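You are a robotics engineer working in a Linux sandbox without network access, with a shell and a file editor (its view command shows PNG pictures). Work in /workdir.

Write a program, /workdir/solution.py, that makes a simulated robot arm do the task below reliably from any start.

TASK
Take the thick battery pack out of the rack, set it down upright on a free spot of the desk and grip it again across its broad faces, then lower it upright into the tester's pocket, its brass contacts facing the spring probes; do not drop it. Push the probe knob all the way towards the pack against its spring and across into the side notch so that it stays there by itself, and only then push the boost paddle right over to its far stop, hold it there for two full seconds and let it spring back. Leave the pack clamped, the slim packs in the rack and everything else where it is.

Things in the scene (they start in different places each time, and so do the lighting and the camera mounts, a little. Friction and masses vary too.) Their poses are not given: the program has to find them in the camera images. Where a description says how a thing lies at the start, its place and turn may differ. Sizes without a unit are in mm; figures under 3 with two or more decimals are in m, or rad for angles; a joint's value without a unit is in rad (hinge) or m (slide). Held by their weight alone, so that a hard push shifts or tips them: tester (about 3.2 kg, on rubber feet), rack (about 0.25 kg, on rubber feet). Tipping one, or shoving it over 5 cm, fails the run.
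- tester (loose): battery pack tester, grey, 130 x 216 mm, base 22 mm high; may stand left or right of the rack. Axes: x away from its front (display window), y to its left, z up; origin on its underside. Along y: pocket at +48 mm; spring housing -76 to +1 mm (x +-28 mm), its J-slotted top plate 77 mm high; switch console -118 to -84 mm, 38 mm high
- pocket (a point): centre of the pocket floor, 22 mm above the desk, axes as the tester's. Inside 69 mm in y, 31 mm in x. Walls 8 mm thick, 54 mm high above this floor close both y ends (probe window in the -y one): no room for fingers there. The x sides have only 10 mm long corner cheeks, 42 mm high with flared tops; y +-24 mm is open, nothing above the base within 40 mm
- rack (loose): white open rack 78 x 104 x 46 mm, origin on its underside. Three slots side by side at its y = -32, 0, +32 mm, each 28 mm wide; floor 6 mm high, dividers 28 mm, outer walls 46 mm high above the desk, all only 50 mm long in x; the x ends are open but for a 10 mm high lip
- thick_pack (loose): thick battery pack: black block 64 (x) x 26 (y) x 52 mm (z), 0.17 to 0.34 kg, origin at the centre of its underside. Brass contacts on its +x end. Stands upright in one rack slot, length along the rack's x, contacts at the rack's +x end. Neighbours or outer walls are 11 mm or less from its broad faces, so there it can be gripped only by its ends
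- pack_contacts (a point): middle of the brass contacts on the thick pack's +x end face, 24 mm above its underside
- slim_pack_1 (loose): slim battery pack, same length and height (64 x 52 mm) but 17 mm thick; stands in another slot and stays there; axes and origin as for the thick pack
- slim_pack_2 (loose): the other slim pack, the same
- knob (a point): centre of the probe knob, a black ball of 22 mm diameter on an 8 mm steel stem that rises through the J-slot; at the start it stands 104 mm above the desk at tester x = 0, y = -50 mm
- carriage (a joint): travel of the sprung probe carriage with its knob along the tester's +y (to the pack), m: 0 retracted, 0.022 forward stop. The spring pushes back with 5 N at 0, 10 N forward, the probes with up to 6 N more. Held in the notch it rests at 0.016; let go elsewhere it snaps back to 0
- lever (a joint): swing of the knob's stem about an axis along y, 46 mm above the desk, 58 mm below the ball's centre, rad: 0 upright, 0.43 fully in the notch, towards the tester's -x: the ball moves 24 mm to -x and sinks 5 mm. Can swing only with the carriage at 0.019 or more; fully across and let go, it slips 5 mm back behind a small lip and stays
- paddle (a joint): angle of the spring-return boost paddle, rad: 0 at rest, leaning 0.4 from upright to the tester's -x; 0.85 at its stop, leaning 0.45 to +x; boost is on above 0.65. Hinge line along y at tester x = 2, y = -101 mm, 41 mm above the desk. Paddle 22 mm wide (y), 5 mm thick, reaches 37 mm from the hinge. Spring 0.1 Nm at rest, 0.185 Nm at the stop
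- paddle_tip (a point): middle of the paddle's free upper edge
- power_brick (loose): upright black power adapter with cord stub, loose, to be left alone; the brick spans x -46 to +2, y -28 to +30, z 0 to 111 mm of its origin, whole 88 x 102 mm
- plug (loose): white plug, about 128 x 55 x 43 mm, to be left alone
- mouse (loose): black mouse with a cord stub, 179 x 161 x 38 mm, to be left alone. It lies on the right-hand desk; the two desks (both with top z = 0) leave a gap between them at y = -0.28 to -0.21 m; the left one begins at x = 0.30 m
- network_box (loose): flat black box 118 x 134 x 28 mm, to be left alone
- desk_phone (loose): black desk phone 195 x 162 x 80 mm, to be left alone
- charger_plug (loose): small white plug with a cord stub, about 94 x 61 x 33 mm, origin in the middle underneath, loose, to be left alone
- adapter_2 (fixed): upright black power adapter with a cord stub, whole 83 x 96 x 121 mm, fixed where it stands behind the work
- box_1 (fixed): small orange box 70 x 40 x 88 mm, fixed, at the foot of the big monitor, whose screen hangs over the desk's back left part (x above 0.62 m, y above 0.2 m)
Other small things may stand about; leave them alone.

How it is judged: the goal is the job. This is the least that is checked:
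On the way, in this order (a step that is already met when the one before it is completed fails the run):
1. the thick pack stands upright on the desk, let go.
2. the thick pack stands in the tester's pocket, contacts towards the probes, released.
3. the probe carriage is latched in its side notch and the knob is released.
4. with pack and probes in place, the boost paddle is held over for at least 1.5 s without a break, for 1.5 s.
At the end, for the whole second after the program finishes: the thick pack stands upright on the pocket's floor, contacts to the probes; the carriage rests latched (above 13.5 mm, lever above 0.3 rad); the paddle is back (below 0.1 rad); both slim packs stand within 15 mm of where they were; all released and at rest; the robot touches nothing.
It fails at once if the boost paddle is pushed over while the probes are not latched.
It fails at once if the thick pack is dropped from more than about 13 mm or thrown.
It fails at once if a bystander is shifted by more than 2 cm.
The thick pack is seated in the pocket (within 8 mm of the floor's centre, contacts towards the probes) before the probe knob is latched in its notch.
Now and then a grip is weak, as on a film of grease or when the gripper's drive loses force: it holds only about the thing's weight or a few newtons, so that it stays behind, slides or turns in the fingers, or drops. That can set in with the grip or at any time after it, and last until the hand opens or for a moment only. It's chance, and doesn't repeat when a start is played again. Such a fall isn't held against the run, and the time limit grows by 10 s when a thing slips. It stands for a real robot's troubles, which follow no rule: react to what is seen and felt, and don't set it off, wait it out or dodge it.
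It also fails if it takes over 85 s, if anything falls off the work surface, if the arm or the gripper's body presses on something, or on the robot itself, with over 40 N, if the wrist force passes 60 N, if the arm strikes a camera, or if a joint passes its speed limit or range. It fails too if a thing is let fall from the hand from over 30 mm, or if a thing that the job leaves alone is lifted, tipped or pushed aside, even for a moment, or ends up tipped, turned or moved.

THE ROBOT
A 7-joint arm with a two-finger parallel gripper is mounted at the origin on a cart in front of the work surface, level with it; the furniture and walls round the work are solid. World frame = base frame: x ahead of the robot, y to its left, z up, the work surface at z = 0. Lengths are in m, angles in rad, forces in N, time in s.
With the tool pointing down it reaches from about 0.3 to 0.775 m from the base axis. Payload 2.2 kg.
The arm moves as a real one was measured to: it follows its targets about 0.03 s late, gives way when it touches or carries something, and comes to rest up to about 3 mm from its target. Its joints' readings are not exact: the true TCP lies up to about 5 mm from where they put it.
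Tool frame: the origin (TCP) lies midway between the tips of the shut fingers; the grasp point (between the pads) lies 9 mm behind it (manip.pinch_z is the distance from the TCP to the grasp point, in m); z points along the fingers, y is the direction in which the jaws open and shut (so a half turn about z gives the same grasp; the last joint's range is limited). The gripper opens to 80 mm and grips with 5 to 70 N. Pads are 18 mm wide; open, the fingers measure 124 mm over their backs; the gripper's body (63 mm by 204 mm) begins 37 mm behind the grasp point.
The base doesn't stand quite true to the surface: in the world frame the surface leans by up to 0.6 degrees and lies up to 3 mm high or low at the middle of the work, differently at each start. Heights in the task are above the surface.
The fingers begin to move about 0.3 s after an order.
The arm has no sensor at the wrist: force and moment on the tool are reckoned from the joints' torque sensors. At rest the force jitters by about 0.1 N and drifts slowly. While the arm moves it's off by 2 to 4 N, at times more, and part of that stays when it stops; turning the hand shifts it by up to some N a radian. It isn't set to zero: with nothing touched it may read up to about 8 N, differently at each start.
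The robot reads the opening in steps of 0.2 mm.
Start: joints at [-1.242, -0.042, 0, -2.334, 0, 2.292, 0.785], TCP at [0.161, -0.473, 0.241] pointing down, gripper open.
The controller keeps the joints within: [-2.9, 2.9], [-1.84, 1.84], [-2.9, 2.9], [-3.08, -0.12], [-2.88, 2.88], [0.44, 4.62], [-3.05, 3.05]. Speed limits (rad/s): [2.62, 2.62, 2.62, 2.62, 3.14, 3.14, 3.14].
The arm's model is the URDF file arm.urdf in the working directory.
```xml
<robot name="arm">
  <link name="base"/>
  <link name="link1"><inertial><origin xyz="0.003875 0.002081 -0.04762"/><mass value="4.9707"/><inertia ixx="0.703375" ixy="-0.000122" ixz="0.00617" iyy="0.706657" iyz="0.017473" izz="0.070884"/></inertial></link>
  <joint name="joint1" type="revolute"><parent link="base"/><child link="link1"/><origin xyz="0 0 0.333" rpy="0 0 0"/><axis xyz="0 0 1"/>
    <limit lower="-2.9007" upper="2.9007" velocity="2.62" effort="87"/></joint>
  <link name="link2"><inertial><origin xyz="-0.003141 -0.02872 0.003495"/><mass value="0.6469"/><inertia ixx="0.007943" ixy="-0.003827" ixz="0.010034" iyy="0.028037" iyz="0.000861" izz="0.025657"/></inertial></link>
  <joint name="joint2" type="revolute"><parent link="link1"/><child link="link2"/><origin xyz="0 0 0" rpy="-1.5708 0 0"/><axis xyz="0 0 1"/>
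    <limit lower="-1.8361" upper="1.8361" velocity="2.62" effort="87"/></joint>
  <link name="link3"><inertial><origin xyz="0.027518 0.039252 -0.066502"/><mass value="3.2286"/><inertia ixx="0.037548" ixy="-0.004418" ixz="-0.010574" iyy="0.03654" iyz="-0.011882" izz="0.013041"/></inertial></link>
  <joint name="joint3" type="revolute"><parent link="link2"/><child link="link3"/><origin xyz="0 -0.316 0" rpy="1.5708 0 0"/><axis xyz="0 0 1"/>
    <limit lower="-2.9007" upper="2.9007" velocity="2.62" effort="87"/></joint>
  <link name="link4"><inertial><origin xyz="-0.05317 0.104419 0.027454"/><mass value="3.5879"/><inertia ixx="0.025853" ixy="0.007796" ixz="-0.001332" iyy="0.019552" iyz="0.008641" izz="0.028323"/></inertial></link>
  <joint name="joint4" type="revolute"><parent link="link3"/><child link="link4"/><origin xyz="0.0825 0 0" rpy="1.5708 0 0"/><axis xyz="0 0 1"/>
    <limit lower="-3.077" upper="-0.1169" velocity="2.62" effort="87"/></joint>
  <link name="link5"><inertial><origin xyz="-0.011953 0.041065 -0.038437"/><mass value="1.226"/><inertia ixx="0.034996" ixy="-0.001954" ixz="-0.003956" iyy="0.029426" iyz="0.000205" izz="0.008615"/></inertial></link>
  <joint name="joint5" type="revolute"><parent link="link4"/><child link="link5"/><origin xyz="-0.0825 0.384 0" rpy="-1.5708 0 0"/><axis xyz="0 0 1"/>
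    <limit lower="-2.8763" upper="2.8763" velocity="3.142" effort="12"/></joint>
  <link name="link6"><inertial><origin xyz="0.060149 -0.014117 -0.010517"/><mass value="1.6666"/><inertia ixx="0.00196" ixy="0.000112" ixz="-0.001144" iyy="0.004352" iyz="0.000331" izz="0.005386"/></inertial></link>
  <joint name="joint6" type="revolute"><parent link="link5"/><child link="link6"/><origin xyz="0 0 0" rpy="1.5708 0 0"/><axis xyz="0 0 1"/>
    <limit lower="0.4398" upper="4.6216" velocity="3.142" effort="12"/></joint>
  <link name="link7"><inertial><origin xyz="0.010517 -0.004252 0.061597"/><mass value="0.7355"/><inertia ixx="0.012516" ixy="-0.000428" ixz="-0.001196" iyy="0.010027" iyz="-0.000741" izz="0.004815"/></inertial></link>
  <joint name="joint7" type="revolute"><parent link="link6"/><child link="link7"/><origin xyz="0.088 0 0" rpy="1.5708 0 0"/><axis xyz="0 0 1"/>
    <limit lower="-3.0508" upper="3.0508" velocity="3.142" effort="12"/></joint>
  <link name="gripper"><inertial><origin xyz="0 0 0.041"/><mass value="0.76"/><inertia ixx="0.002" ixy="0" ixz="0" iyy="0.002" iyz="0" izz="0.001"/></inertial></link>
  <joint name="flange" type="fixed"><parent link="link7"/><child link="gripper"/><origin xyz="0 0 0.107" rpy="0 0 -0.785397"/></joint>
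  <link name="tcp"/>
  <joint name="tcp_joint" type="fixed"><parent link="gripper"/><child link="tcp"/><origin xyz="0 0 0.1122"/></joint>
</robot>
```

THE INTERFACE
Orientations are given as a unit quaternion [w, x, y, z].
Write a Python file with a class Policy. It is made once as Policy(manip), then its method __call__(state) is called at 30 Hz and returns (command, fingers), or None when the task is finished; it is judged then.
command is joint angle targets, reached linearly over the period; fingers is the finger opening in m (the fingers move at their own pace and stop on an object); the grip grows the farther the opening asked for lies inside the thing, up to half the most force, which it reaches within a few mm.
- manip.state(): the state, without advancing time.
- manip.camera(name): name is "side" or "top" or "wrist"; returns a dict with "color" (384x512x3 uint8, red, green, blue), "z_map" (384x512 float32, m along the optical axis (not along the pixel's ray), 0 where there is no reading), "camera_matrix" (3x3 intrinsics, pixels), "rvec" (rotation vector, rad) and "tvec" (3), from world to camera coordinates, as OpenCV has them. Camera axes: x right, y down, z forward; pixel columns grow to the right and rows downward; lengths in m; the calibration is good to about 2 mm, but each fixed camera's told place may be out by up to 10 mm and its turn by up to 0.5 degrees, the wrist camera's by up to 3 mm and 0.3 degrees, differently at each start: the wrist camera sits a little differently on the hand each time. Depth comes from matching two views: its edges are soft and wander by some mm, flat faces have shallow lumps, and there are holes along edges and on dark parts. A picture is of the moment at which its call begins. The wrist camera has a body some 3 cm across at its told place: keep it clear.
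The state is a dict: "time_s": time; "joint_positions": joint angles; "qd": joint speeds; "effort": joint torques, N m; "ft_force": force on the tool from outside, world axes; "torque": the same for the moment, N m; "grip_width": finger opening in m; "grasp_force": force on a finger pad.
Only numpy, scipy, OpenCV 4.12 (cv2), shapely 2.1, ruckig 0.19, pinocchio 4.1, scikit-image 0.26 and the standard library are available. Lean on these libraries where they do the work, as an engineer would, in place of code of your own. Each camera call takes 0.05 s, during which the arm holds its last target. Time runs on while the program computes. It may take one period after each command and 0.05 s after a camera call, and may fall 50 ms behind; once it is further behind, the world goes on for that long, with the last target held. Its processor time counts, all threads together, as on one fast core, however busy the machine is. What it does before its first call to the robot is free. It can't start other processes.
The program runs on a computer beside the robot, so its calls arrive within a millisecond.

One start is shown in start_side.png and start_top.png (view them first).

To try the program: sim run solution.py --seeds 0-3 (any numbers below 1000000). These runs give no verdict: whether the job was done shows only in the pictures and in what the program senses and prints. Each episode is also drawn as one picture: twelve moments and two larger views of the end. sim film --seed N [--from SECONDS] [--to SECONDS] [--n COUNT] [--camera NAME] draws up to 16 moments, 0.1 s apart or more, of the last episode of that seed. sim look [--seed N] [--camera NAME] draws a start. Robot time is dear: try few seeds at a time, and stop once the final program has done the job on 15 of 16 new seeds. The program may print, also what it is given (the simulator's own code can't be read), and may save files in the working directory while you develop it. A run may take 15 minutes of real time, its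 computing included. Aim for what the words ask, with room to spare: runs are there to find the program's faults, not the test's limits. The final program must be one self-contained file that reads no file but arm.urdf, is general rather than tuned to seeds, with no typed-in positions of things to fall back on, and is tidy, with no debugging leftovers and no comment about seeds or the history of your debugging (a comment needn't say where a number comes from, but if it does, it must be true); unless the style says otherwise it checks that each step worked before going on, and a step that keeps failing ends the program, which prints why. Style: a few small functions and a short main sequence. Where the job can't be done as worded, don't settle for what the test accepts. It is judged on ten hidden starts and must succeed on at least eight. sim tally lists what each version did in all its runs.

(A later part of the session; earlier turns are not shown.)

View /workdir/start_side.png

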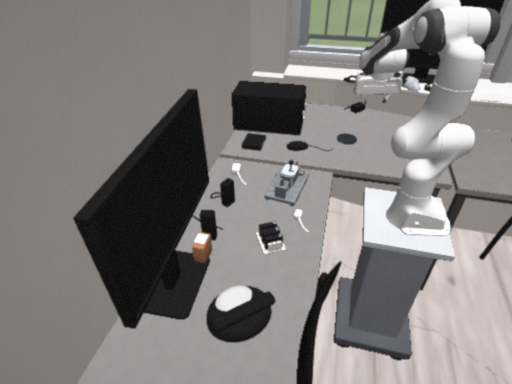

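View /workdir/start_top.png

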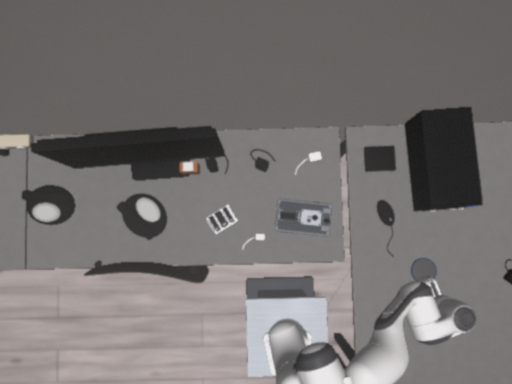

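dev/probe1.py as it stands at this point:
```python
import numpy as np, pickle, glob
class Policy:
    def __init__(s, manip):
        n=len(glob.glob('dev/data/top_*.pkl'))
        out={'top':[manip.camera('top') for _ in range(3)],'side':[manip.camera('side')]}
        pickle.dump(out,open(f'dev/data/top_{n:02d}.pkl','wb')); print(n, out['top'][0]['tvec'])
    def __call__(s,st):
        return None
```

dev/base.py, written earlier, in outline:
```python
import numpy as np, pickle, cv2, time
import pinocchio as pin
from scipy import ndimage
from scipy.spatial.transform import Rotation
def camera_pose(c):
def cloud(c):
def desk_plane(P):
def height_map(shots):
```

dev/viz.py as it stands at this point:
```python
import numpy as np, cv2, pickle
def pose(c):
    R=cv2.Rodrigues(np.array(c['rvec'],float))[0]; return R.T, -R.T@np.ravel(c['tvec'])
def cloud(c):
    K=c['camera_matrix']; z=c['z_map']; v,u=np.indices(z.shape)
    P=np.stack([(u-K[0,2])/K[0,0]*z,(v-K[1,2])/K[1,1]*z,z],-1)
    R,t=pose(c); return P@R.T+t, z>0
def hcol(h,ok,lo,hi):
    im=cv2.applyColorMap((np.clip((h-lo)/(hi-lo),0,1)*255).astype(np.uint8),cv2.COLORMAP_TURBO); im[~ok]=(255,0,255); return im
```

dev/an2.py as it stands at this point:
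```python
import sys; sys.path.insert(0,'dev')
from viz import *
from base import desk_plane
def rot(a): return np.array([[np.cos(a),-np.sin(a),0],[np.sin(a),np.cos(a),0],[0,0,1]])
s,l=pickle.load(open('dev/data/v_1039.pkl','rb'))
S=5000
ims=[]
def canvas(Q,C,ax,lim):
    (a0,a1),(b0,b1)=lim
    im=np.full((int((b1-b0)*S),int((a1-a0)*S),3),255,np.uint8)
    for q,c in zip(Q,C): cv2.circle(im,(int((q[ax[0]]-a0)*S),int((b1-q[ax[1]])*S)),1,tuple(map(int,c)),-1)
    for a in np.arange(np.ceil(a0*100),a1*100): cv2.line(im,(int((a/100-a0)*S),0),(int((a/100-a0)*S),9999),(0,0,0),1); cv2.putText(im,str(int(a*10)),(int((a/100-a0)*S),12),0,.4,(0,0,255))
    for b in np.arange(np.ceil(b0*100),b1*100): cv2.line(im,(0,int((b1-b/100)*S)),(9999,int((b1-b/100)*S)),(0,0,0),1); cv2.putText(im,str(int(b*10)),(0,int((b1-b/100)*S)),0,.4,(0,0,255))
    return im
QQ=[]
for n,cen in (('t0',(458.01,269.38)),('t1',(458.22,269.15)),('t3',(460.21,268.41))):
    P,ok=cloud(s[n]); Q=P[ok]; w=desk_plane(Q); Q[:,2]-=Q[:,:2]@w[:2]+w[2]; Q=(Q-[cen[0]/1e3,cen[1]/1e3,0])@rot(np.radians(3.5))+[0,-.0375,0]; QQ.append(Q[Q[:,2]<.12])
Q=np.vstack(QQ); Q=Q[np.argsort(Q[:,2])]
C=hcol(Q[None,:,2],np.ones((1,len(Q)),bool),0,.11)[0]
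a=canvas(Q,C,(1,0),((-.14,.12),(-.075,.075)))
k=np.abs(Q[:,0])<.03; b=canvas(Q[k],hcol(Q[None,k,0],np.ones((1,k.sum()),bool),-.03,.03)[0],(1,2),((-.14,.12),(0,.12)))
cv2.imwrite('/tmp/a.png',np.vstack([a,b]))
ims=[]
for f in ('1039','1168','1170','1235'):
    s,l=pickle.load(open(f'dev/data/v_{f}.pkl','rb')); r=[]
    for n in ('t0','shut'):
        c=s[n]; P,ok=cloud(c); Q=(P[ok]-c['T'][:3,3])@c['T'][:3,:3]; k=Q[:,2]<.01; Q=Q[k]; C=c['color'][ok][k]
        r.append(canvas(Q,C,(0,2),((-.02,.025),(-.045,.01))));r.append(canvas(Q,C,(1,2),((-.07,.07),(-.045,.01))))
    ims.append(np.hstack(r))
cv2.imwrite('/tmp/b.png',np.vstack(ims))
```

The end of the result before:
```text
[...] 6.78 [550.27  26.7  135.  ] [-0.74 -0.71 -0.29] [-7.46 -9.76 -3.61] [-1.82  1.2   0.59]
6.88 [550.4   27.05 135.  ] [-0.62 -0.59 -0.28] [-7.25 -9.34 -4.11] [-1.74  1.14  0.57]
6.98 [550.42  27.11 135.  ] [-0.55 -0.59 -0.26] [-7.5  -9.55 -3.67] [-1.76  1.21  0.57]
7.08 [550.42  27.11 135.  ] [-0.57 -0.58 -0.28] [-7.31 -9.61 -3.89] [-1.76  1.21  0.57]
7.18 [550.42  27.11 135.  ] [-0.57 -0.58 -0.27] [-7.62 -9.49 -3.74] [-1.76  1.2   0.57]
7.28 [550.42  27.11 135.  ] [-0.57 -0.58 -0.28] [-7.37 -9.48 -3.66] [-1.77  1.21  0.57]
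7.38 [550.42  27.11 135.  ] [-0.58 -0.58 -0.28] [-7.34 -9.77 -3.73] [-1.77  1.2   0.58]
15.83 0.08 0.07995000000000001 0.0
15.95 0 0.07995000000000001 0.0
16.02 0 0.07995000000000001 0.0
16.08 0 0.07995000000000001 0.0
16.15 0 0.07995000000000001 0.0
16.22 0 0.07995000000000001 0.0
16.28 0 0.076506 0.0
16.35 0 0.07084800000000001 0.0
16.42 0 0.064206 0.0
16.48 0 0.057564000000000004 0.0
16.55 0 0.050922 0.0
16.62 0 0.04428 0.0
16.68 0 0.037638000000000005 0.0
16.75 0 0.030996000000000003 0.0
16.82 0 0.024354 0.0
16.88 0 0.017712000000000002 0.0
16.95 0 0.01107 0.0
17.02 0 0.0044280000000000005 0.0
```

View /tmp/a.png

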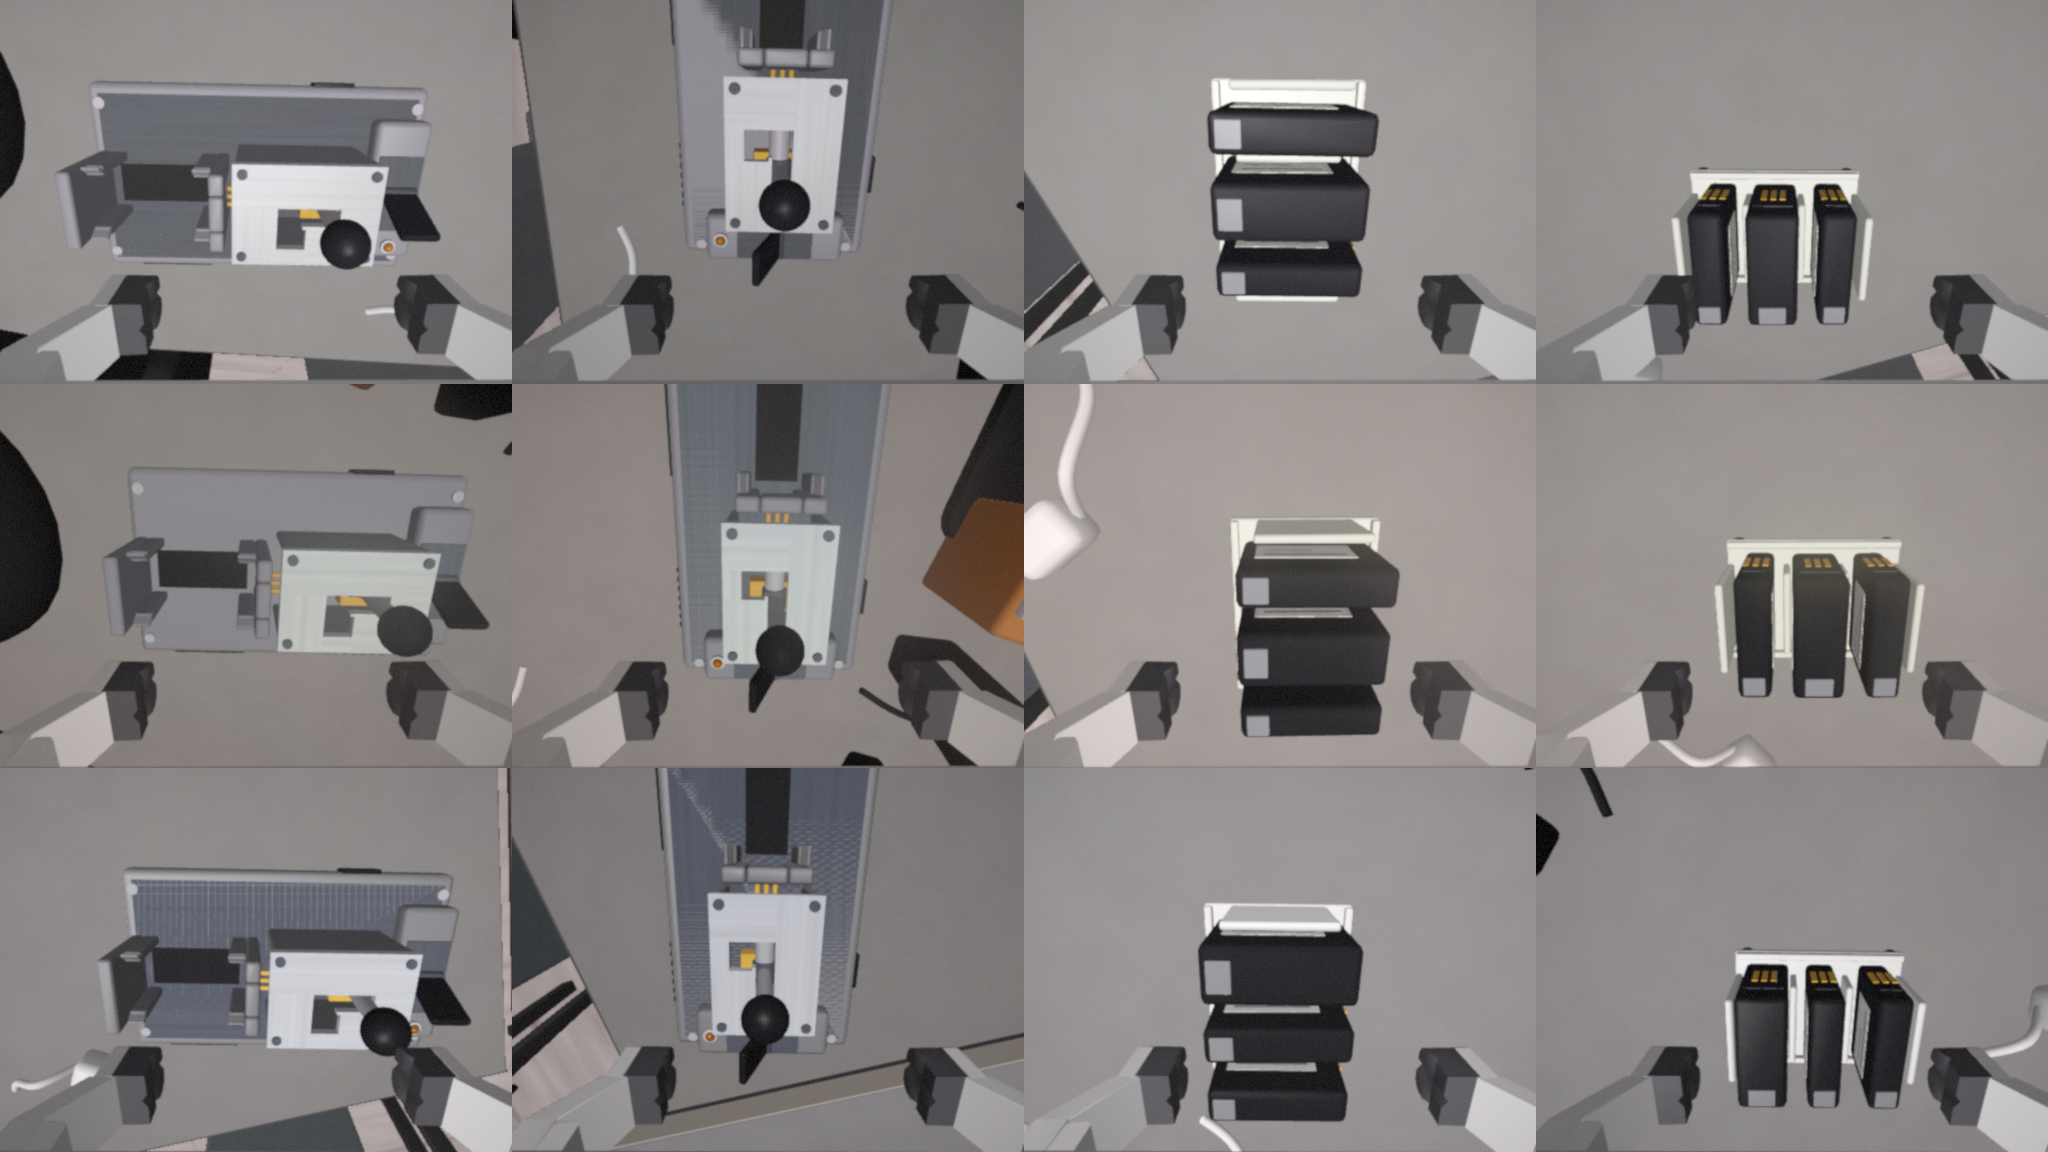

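```bash
cd /workdir; rm dev/data/top_*; cat > dev/probe1.py <<'E'
import numpy as np, pickle, pinocchio as pin
class Policy:
    def __init__(s, manip):
        model=pin.buildModelFromUrdf('arm.urdf'); d=model.createData()
        st=manip.state(); w=manip.camera('wrist'); pin.framesForwardKinematics(model,d,np.array(st['joint_positions']))
        w['T']=d.oMf[model.getFrameId('tcp')].homogeneous.copy(); w['state']=st
        out={'wrist':w,'top':[manip.camera('top') for _ in range(2)]}
        n='%05d'%(abs(out['top'][0]['tvec'][0])*1e5)
        pickle.dump(out,open(f'dev/data/top_{n}.pkl','wb')); print('ID',n)
    def __call__(s,st):
        return None
E
sim run dev/probe1.py --seeds 0-39 | grep -E '^seed.*ran|ID' | paste - - | awk '{print $2,$NF}' | tr -d : > dev/ids.txt
cat > dev/an3.py <<'E'
import sys; sys.path.insert(0,'dev')
from base import *; from viz import hcol
import shapely
np.set_printoptions(precision=3,suppress=True,linewidth=160)
TESTER=[(-.065,.065,-.122,.094,.022),(-.028,.028,-.076,.001,.077),(-.046,.046,-.118,-.084,.038),
        (-.022,.022,.0055,.0135,.076),(-.022,.022,.0825,.0905,.076),(-.011,.011,-.061,-.039,.110)]
ims=[]
for line in open('dev/ids.txt'):
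    sd,n=line.split(); d=pickle.load(open(f'dev/data/top_{n}.pkl','rb')); H=height_map(d['top'])
    t=find_shape(H,TESTER,.016)[0]; r=find_shape(H,RACK,.016); o=[x for x in r if np.hypot(x[1]-r[0][1],x[2]-r[0][2])>.03]
    print(sd,np.array(t),np.array(r[0]),o[0][0] if o else None)
    im=cv2.resize(hcol(H,H>-1,-.01,.12)[::-1,::-1],None,fx=1.7,fy=1.7,interpolation=0); cv2.putText(im,sd,(5,20),0,.7,(255,255,255),2); ims.append(im)
cv2.imwrite('/tmp/a.png',np.vstack([np.hstack(ims[i:i+5]) for i in range(0,40,5)]))
E
python dev/an3.py
```

View /tmp/a.png

```text
0 [ 0.007  0.534 -0.018 -0.349] [ 0.01   0.418  0.262 -0.087] None
1 [0.008 0.522 0.366 0.349] [ 0.009  0.454  0.034 -0.175] 0.017982952
2 [ 0.007  0.454 -0.058 -0.262] [ 0.009  0.498  0.222 -0.698] 0.018895995
3 [0.007 0.458 0.294 0.087] [ 0.008  0.426 -0.054 -0.349] 0.018693397
4 [ 0.007  0.51   0.046 -0.262] [ 0.008  0.394  0.386 -0.087] 0.01777952
5 [ 0.008  0.462  0.382 -0.175] [ 0.01   0.63  -0.098  0.   ] 0.01719845
6 [ 0.007  0.482 -0.102 -0.087] [ 0.008  0.466  0.362 -0.349] 0.018284978
7 [ 0.008  0.454  0.21  -0.175] [ 0.008  0.566 -0.166 -3.054] 0.018159458
8 [ 0.007  0.55  -0.022  0.175] [ 0.009  0.538  0.318 -0.262] 0.019271918
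9 [0.007 0.55  0.334 0.175] [ 0.009  0.482 -0.022 -2.531] 0.018606234
10 [ 0.007  0.474 -0.078  0.175] [ 0.009  0.506  0.402 -2.967] 0.018612426
11 [ 0.007  0.586 -0.058 -0.349] [ 0.009  0.518  0.19  -0.873] 0.018516997
12 [ 0.008  0.494  0.354 -0.175] [ 0.01   0.458  0.066 -2.88 ] 0.018561957
13 [ 0.008  0.538  0.226 -0.175] [ 0.009  0.538 -0.11  -0.524] None
14 [0.007 0.526 0.414 0.262] [ 0.009  0.442 -0.142 -0.349] 0.016085142
15 [ 0.006  0.522  0.034 -0.262] [ 0.01   0.526  0.238 -2.967] None
16 [ 0.007  0.542  0.214 -0.087] [ 0.008  0.538 -0.026 -2.443] None
17 [0.008 0.546 0.234 0.   ] [ 0.009  0.422 -0.022 -3.142] 0.018206088
18 [ 0.007  0.51   0.342 -0.262] [ 0.009  0.498 -0.094 -0.175] 0.01818121
19 [ 0.007  0.506  0.222 -0.349] [ 0.01   0.594 -0.062 -0.087] 0.018413216
20 [0.007 0.514 0.146 0.   ] [ 0.008  0.406 -0.154 -3.054] 0.019427456
21 [ 0.006  0.498 -0.014 -0.262] [ 0.01   0.586  0.206 -0.175] 0.017752117
22 [0.008 0.522 0.29  0.087] [ 0.01   0.63  -0.098 -2.531] None
23 [ 0.006  0.446 -0.026 -0.262] [ 0.01   0.506  0.262 -0.175] None
24 [0.008 0.546 0.234 0.   ] [ 0.009  0.422 -0.022 -3.142] 0.018206088
25 [ 0.007  0.594 -0.062 -0.087] [ 0.01   0.466  0.33  -2.88 ] 0.018177386
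26 [ 0.007  0.622 -0.086  0.175] [ 0.009  0.502  0.186 -0.698] None
27 [ 0.008  0.518  0.386 -0.175] [ 0.01   0.586  0.01  -0.436] 0.01850433
28 [ 0.007  0.658  0.042 -0.349] [ 0.011  0.51   0.29  -2.356] None
29 [ 0.007  0.462 -0.07  -0.175] [ 0.01   0.478  0.166 -0.611] 0.018870356
30 [ 0.007  0.45  -0.098  0.087] [ 0.007  0.49   0.278 -0.611] None
31 [0.008 0.514 0.298 0.   ] [ 0.008  0.45  -0.11  -0.175] None
32 [ 0.008  0.486  0.398 -0.087] [ 0.008  0.518  0.05  -2.88 ] 0.018242378
33 [ 0.008  0.482  0.202 -0.175] [ 0.009  0.586 -0.082 -0.175] None
34 [ 0.007  0.438 -0.11   0.087] [ 0.01   0.538  0.206 -2.88 ] None
35 [0.007 0.59  0.154 0.349] [ 0.01   0.598 -0.102 -3.054] 0.018935991
36 [ 0.008  0.57   0.018 -0.087] [ 0.01   0.422  0.19  -0.175] None
37 [0.007 0.466 0.21  0.175] [ 0.009  0.458 -0.014 -0.611] None
38 [ 0.007  0.49  -0.014  0.087] [ 0.008  0.458  0.206 -2.967] None
39 [ 0.008  0.466  0.326 -0.087] [ 0.011  0.474 -0.03  -0.087] 0.018647714
```

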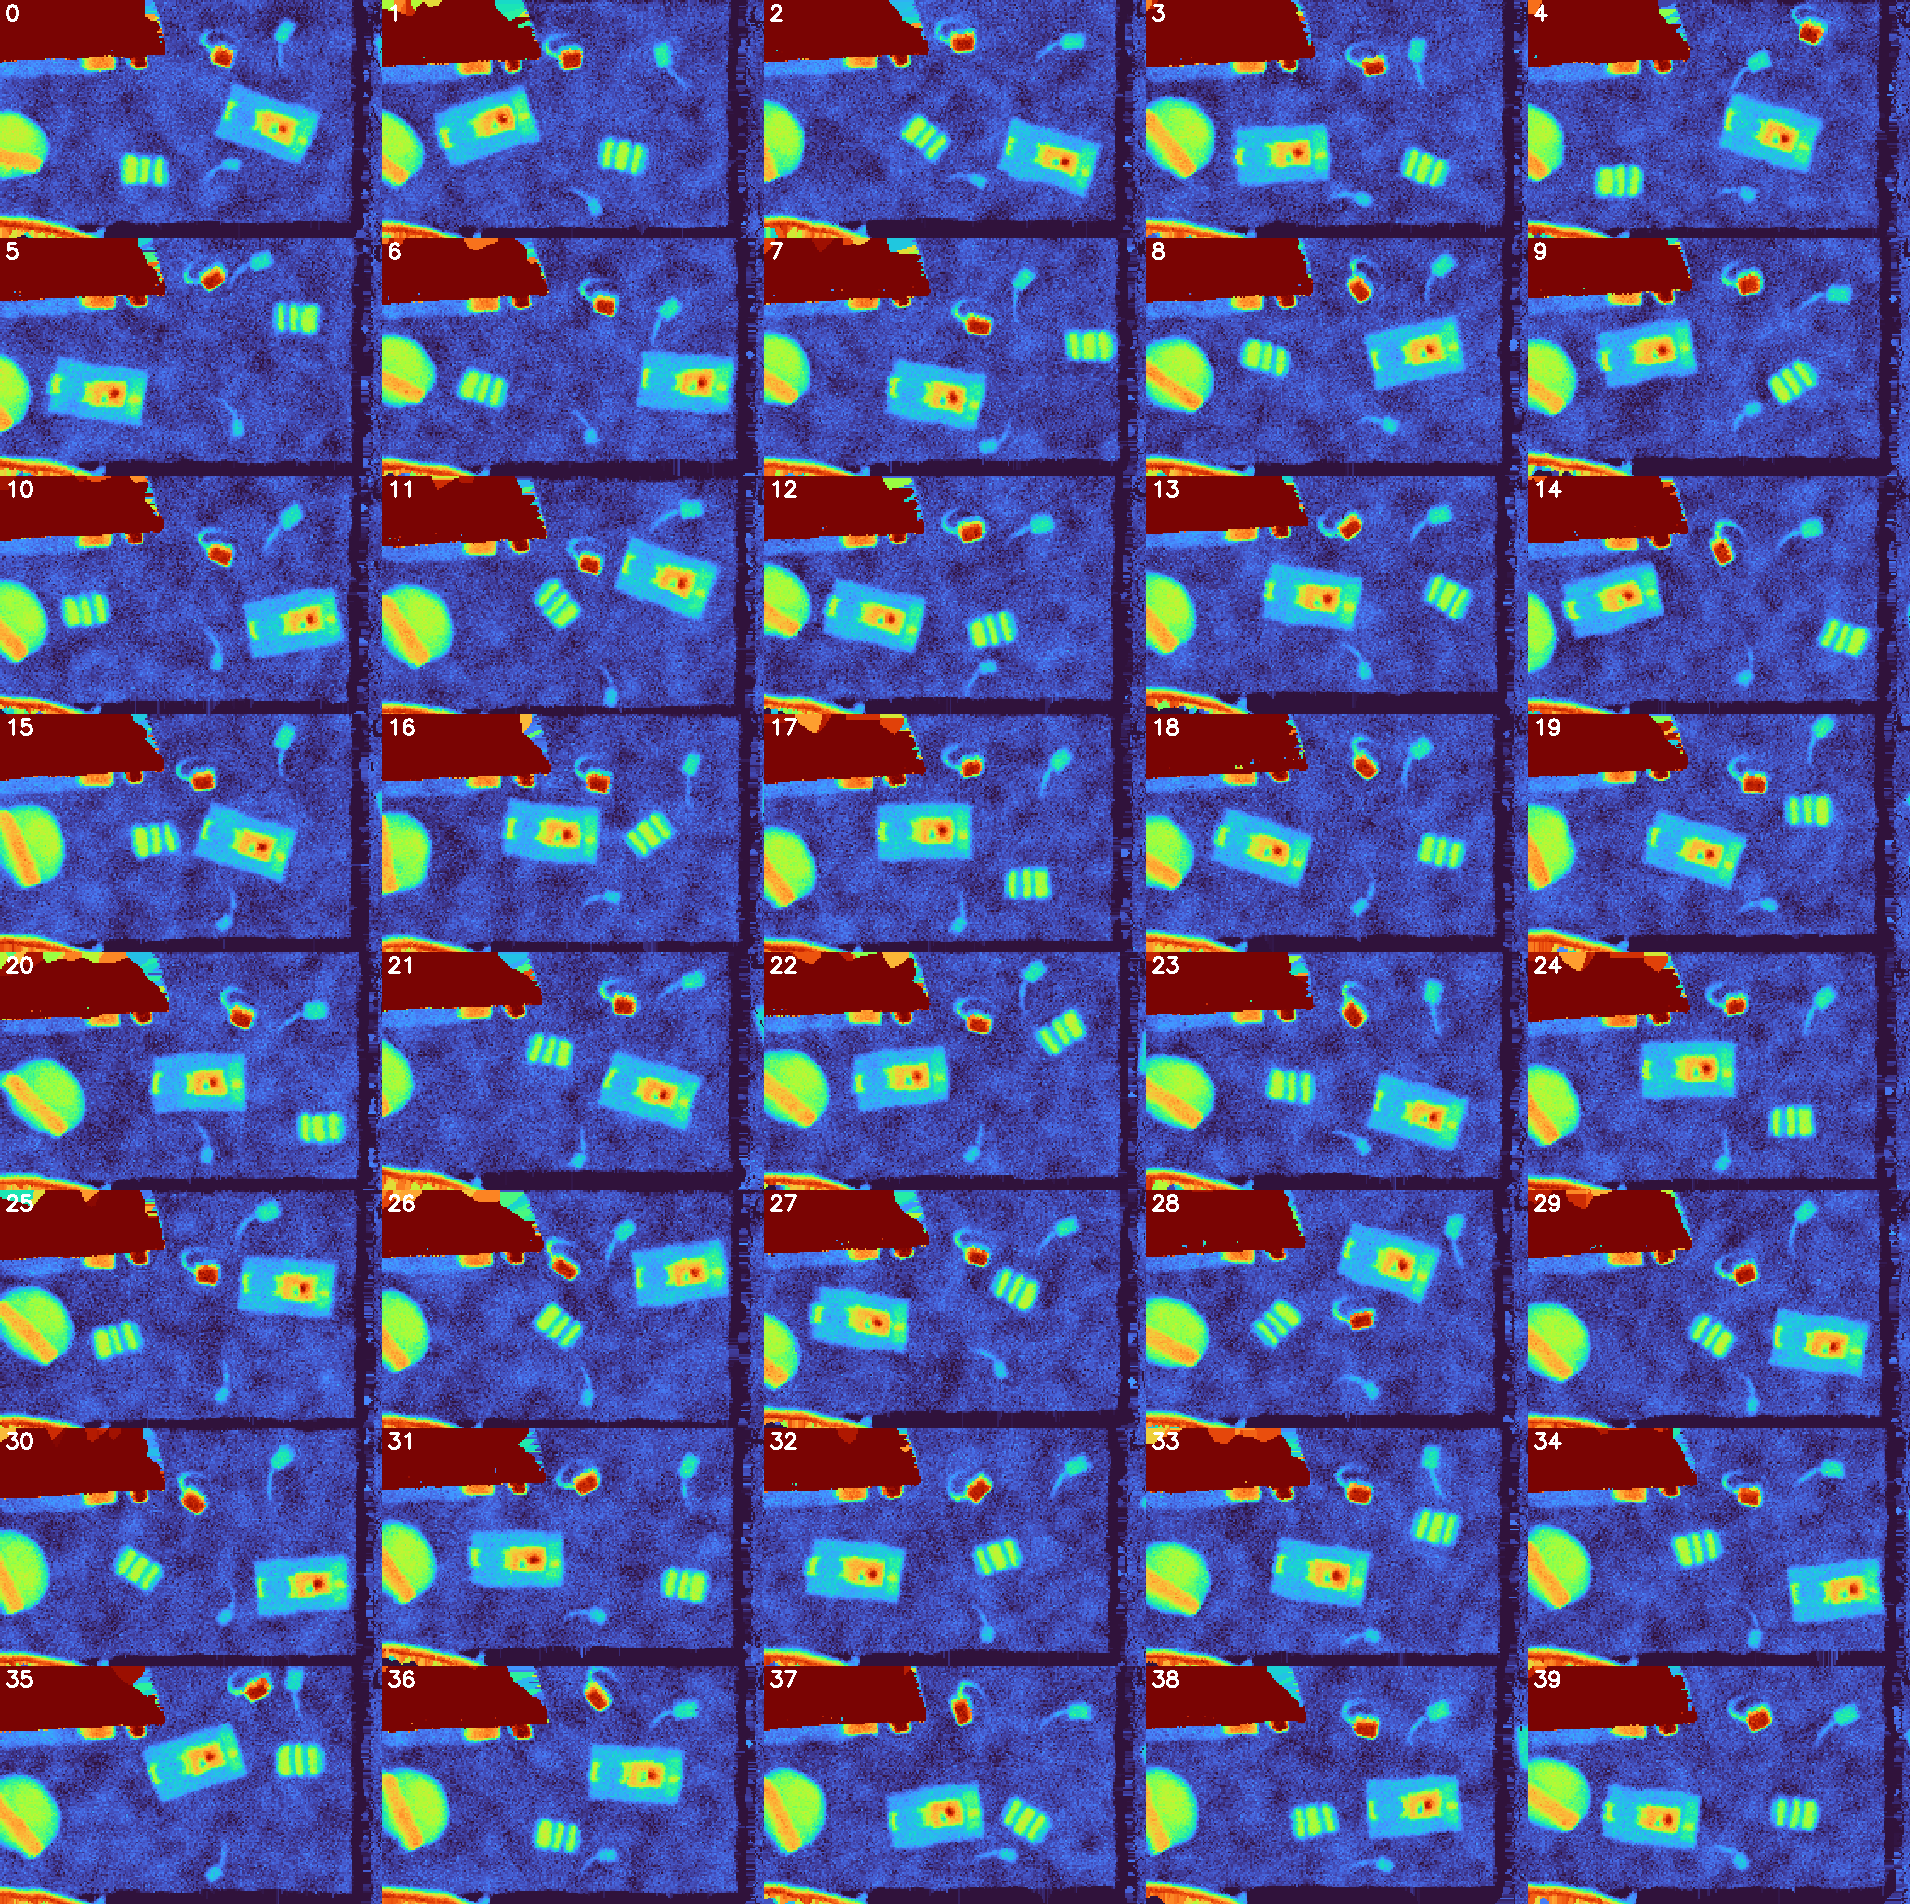

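```bash
cd /workdir; cat > dev/an4.py <<'E'
import sys; sys.path.insert(0,'dev')
from viz import *
from base import desk_plane
import glob
np.set_printoptions(precision=2,suppress=True,linewidth=160)
def rot(a): return np.array([[np.cos(a),-np.sin(a),0],[np.sin(a),np.cos(a),0],[0,0,1]])
def fingers(c):
    P,ok=cloud(c); Q=(P[ok]-c['T'][:3,3])@c['T'][:3,:3]; Q=Q[Q[:,2]<0]; half=c['state']['grip_width']/2
    d=np.zeros(3)
    for it in range(4):
        x,y,z=(Q-d).T; a=np.abs(y)-half
        ledge=(a>.002)&(a<.006)&(np.abs(x)<.005)&(np.abs(z+.019)<.005)
        inner=(np.abs(a)<.004)&(np.abs(x)<.005)&(z>-.015)&(z<-.006)
        front=(a>.003)&(a<.008)&(x>.003)&(z>-.016)&(z<-.009)
        d+=[np.median(x[front])-.008,(np.median(y[inner&(y>0)])+np.median(y[inner&(y<0)]))/2,np.median(z[ledge])+.019]
    return d
def plate(c,d=np.zeros(3)):
    P,ok=cloud(c); R,t=pose(c); sh=-c['T'][:3,:3]@d; P=P+sh; t=t+sh
    w=desk_plane(P[ok][::5]); h=P[...,2]-P[...,:2]@w[:2]-w[2]
    g=cv2.cvtColor(c['color'],cv2.COLOR_RGB2GRAY)
    band=ok&(np.abs(h-.077)<.003)
    white=np.median(g[band])
    k=band&(g>.85*white)
    nl,lab,st,_=cv2.connectedComponentsWithStats(k.astype(np.uint8)); k=lab==1+st[1:,4].argmax()
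    z=np.median(P[k][:,2])
    (cx,cy),(a,b),ang=cv2.minAreaRect(P[k][:,:2].astype(np.float32)); yaw=np.radians(ang)+(np.pi/2 if a>b else 0); yaw=(yaw+np.pi/2)%np.pi-np.pi/2
    c0=np.array([cx,cy]); K=c['camera_matrix']; gf=g.astype(np.float32)
    for it in range(2):
        A=[];B=[]
        for n,half,oth in (((1,0),.028,.0385),((-1,0),.028,.0385),((0,1),.0385,.028),((0,-1),.0385,.028)):
            n=np.array(n); tg=np.array([-n[1],n[0]]); s=np.linspace(-oth+.004,oth-.004,24); o=np.linspace(-.003,.003,31)
            L=n*(half+o[None,:,None])+tg*s[:,None,None]; W=L@rot(yaw)[:2,:2].T+c0
            X=(np.dstack([W,z+(W-c0)@w[:2]])-t)@R; uv=(X[...,:2]/X[...,2:]*K[0,0]+K[:2,2]).astype(np.float32)
            pr=cv2.remap(gf,uv[...,0],uv[...,1],cv2.INTER_LINEAR); gr=np.maximum(-np.diff(pr,axis=1),0); gr=np.maximum(gr-.5*gr.max(1,keepdims=True),0)
            good=(pr[:,:5].mean(1)>.85*white)&(pr[:,-8:].min(1)<.8*white)
            e=(gr@((o[1:]+o[:-1])/2))/(gr.sum(1)+1e-9)
            for i in np.nonzero(good)[0]: A.append([n[0],n[1],-s[i],1]);B.append(e[i])
        from scipy.optimize import least_squares
        A=np.array(A);B=np.array(B); x=least_squares(lambda x:(A@x-B)*1e3,np.zeros(4),loss='cauchy',f_scale=.2).x
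        c0=c0+rot(yaw)[:2,:2]@x[:2]; yaw+=x[2]
    return np.r_[c0*1e3,z*1e3,np.degrees(yaw),x[3]*1e3,np.median(np.abs(A@x-B))*1e3,len(B)]
D=np.array([fingers(pickle.load(open(f,'rb'))['wrist']) for f in glob.glob('dev/data/top_*')])*1e3
print(D.mean(0),D.std(0),D.min(0),D.max(0),len(D))
for f in sorted(glob.glob('dev/data/v_*')):
    s,l=pickle.load(open(f,'rb')); print(f)
    ds=np.array([fingers(s[n]) for n in ('t0','t1','t2','t3','r0','r1')]); print(ds.mean(0)*1e3,ds.std(0)*1e3)
    for n in ('t0','t1','t3'): print(n,plate(s[n]),plate(s[n],ds.mean(0)-D.mean(0)/1e3))
E
python dev/an4.py
```

```text
[-0.58  0.14 -0.41] [1.33 1.13 1.26] [-2.51 -2.42 -2.73] [2.32 2.27 2.27] 39
dev/data/v_1039.pkl
[ 0.28  0.38 -1.62] [0.03 0.02 0.01]
t0 [458.59 270.26  77.61   3.56   0.22   0.08  83.  ] [457.72 270.42  76.4    3.56   0.22   0.08  83.  ]
t1 [459.02 270.12  77.35   3.58   0.06   0.04  73.  ] [458.15 270.29  76.14   3.58   0.06   0.04  73.  ]
t3 [459.8  269.3   77.31   3.6    0.05   0.04  77.  ] [459.64 268.43  76.09   3.61   0.05   0.04  77.  ]
dev/data/v_1168.pkl
[-1.66  1.29 -1.16] [0.03 0.04 0.03]
t0 [514.6  -46.74  81.37 -19.01   0.29   0.08  82.  ] [516.01 -46.04  80.61 -19.01   0.29   0.08  82.  ]
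t1 [514.8  -47.14  81.18 -19.09   0.2    0.06  71.  ] [516.21 -46.44  80.43 -19.09   0.19   0.06  71.  ]
t3 [517.37 -49.99  81.46 -19.02   0.12   0.03  69.  ] [516.67 -48.58  80.7  -19.02   0.12   0.03  69.  ]
dev/data/v_1170.pkl
[-1.11 -1.8  -0.9 ] [0.04 0.02 0.02]
t0 [535.3  319.86  79.31  18.38   0.16   0.08  81.  ] [536.46 318.22  78.8   18.38   0.16   0.08  81.  ]
t1 [535.81 319.67  79.09  18.28   0.02   0.05  71.  ] [536.97 318.03  78.58  18.27   0.02   0.05  71.  ]
t3 [537.21 315.73  79.42  18.34   0.05   0.04  71.  ] [538.85 316.89  78.92  18.34   0.05   0.04  71.  ]
dev/data/v_1235.pkl
[-2.49  0.51  0.11] [0.01 0.03 0.01]
t0 [432.37 -93.14  76.08 -16.22   0.36   0.07  80.  ] [434.31 -93.28  76.59 -16.22   0.36   0.07  80.  ]
t1 [432.63 -93.02  75.97 -16.32   0.23   0.07  70.  ] [434.58 -93.16  76.48 -16.32   0.23   0.07  70.  ]
t3 [435.77 -96.68  76.01 -16.17   0.21   0.07  69.  ] [435.91 -94.73  76.52 -16.17   0.21   0.07  69.  ]
```

```bash
cd /workdir; cat > dev/an5.py <<'E'
import sys; sys.path.insert(0,'dev')
from base import *
np.set_printoptions(precision=0,suppress=True,linewidth=160)
TESTER=[(-.065,.065,-.122,.094,.022),(-.028,.028,-.076,.001,.077),(-.046,.046,-.118,-.084,.038),
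        (-.022,.022,.0055,.0135,.076),(-.022,.022,.0825,.0905,.076),(-.011,.011,-.061,-.039,.110)]
def rot(a): return np.array([[np.cos(a),-np.sin(a),0],[np.sin(a),np.cos(a),0],[0,0,1]])
def clr(O,p,yaw,boxes):
    Q=(O-p)@rot(yaw); out=[]
    for cx,hx,hy,zb in boxes:
        d=np.c_[np.abs(Q[:,0]-cx)-hx,np.abs(Q[:,1])-hy,zb-Q[:,2]]
        out.append((np.linalg.norm(np.maximum(d,0),axis=1)+np.minimum(d.max(1),0)).min())
    return min(out)*1e3
B=[(0,.0315,.102,.046),(.066,.02,.03,.075),(0,.05,.05,.11)]
for line in open('dev/ids.txt'):
    sd,n=line.split(); d=pickle.load(open(f'dev/data/top_{n}.pkl','rb')); H=height_map(d['top'])
    t=find_shape(H,TESTER,.016)[0][1:]; r=find_shape(H,RACK,.016)[0][1:]
    i,j=np.nonzero(H>.06); O=np.c_[X0+(i+.5)*CELL,Y0+(j+.5)*CELL,H[i,j]]
    tp=np.r_[t[:2],0]; R=rot(t[2]); L=(O-tp)@R; O2=O[~((np.abs(L[:,0])<.07)&(np.abs(L[:,1]+.014)<.115))]
    ry=(r[2]+np.pi/2)%np.pi-np.pi/2; O3=O[np.hypot(O[:,0]-r[0],O[:,1]-r[1])>.07]
    print(sd,'pocket',np.array([clr(O2,tp+R@[0,.048,z],t[2]+np.pi/2,B) for z in (.047,.058)]),'knob',np.array([clr(O2,tp+R@[0,y,.095],t[2],B) for y in (-.05,-.028)]),
      'paddle',np.array([clr(O2,tp+R@[x,-.101,.066],t[2]+np.pi/2,B) for x in (-.036,0)]),'rack',np.array([clr(O3,np.r_[r[:2],z]+rot(ry)@[0,y,0],ry+np.pi/2,B) for z in (.031,.042) for y in (-.032,0,.032)]))
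E
python dev/an5.py
```

```text
0 pocket [41. 42.] knob [105.  91.] paddle [178. 159.] rack [131. 104.  81. 133. 106.  84.]
1 pocket [43. 47.] knob [48. 59.] paddle [34. -0.] rack [165. 140. 117. 166. 140. 117.]
2 pocket [122. 128.] knob [204. 184.] paddle [267. 267.] rack [97. 92. 72. 99. 94. 74.]
3 pocket [72. 81.] knob [124. 124.] paddle [133.  97.] rack [185. 155. 125. 186. 158. 129.]
4 pocket [122. 122.] knob [159. 159.] paddle [169. 133.] rack [44. 33. 27. 46. 34. 27.]
5 pocket [73. 83.] knob [139. 129.] paddle [ 91. 115.] rack [135. 108.  83. 137. 109.  85.]
6 pocket [104. 105.] knob [175. 159.] paddle [248. 228.] rack [87. 62. 42. 92. 69. 48.]
7 pocket [94. 94.] knob [ 96. 100.] paddle [96. 60.] rack [182. 151. 121. 184. 153. 122.]
8 pocket [42. 42.] knob [122. 117.] paddle [168. 153.] rack [25. 18.  5. 25. 21.  8.]
9 pocket [23. 27.] knob [49. 53.] paddle [43.  8.] rack [121. 123. 132. 123. 124. 132.]
10 pocket [72. 72.] knob [154. 145.] paddle [210. 193.] rack [43. 46. 43. 45. 48. 54.]
11 pocket [23. 29.] knob [103.  83.] paddle [167. 167.] rack [11. -2. -2. 12. -2. -2.]
12 pocket [53. 58.] knob [107. 105.] paddle [120.  86.] rack [113.  97.  69. 114. 102.  76.]
13 pocket [26. 28.] knob [91. 84.] paddle [87. 53.] rack [169. 147. 122. 172. 150. 124.]
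14 pocket [54. 54.] knob [48. 52.] paddle [35. 10.] rack [265. 234. 203. 266. 235. 204.]
15 pocket [20. 21.] knob [97. 85.] paddle [165. 144.] rack [40. 38. 38. 40. 38. 38.]
16 pocket [5. 5.] knob [61. 54.] paddle [42.  7.] rack [41. 39. 39. 41. 39. 39.]
17 pocket [6. 6.] knob [51. 50.] paddle [66. 30.] rack [130. 108.  87. 134. 112.  89.]
18 pocket [32. 38.] knob [98. 92.] paddle [112.  81.] rack [181. 159. 133. 183. 159. 133.]
19 pocket [45. 47.] knob [109. 112.] paddle [107.  72.] rack [59. 29.  4. 61. 32. 11.]
20 pocket [51. 51.] knob [81. 88.] paddle [66. 30.] rack [161. 136. 116. 164. 140. 121.]
21 pocket [61. 61.] knob [140. 129.] paddle [176. 157.] rack [40.  9.  1. 40.  9.  1.]
22 pocket [39. 43.] knob [68. 68.] paddle [66. 43.] rack [112.  91.  61. 114.  93.  63.]
23 pocket [114. 115.] knob [185. 171.] paddle [259. 237.] rack [57. 47. 46. 57. 49. 49.]
24 pocket [6. 6.] knob [51. 50.] paddle [66. 30.] rack [130. 108.  87. 134. 112.  89.]
25 pocket [28. 33.] knob [111.  91.] paddle [175. 175.] rack [67. 64. 39. 69. 70. 48.]
26 pocket [ 99. 102.] knob [183. 162.] paddle [253. 248.] rack [48. 17. -3. 49. 18. -3.]
27 pocket [40. 45.] knob [84. 79.] paddle [99. 63.] rack [36.  5. -6. 38. 10. -3.]
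28 pocket [34. 37.] knob [111. 111.] paddle [51. 62.] rack [36. 53. 72. 37. 55. 73.]
29 pocket [88. 88.] knob [151. 135.] paddle [225. 206.] rack [40. 34. 34. 41. 34. 34.]
30 pocket [158. 159.] knob [232. 219.] paddle [303. 281.] rack [83. 61. 40. 83. 61. 40.]
31 pocket [53. 56.] knob [86. 86.] paddle [95. 63.] rack [251. 219. 188. 253. 222. 191.]
32 pocket [65. 67.] knob [112. 110.] paddle [114.  78.] rack [40. 36. 36. 41. 39. 39.]
33 pocket [59. 60.] knob [112. 112.] paddle [116.  80.] rack [115.  84.  52. 116.  85.  54.]
34 pocket [137. 138.] knob [216. 207.] paddle [270. 251.] rack [34. 31. 31. 34. 31. 31.]
35 pocket [4. 4.] knob [52. 36.] paddle [65. 51.] rack [86. 69. 49. 88. 70. 57.]
36 pocket [42. 43.] knob [123. 116.] paddle [166. 150.] rack [44. 53. 75. 49. 56. 78.]
37 pocket [107. 108.] knob [84. 92.] paddle [67. 67.] rack [70. 50. 43. 77. 58. 48.]
38 pocket [69. 69.] knob [138. 126.] paddle [170. 150.] rack [ 73. 105. 118.  76. 107. 119.]
39 pocket [49. 59.] knob [123. 105.] paddle [138. 104.] rack [131. 112.  96. 132. 113.  97.]
```

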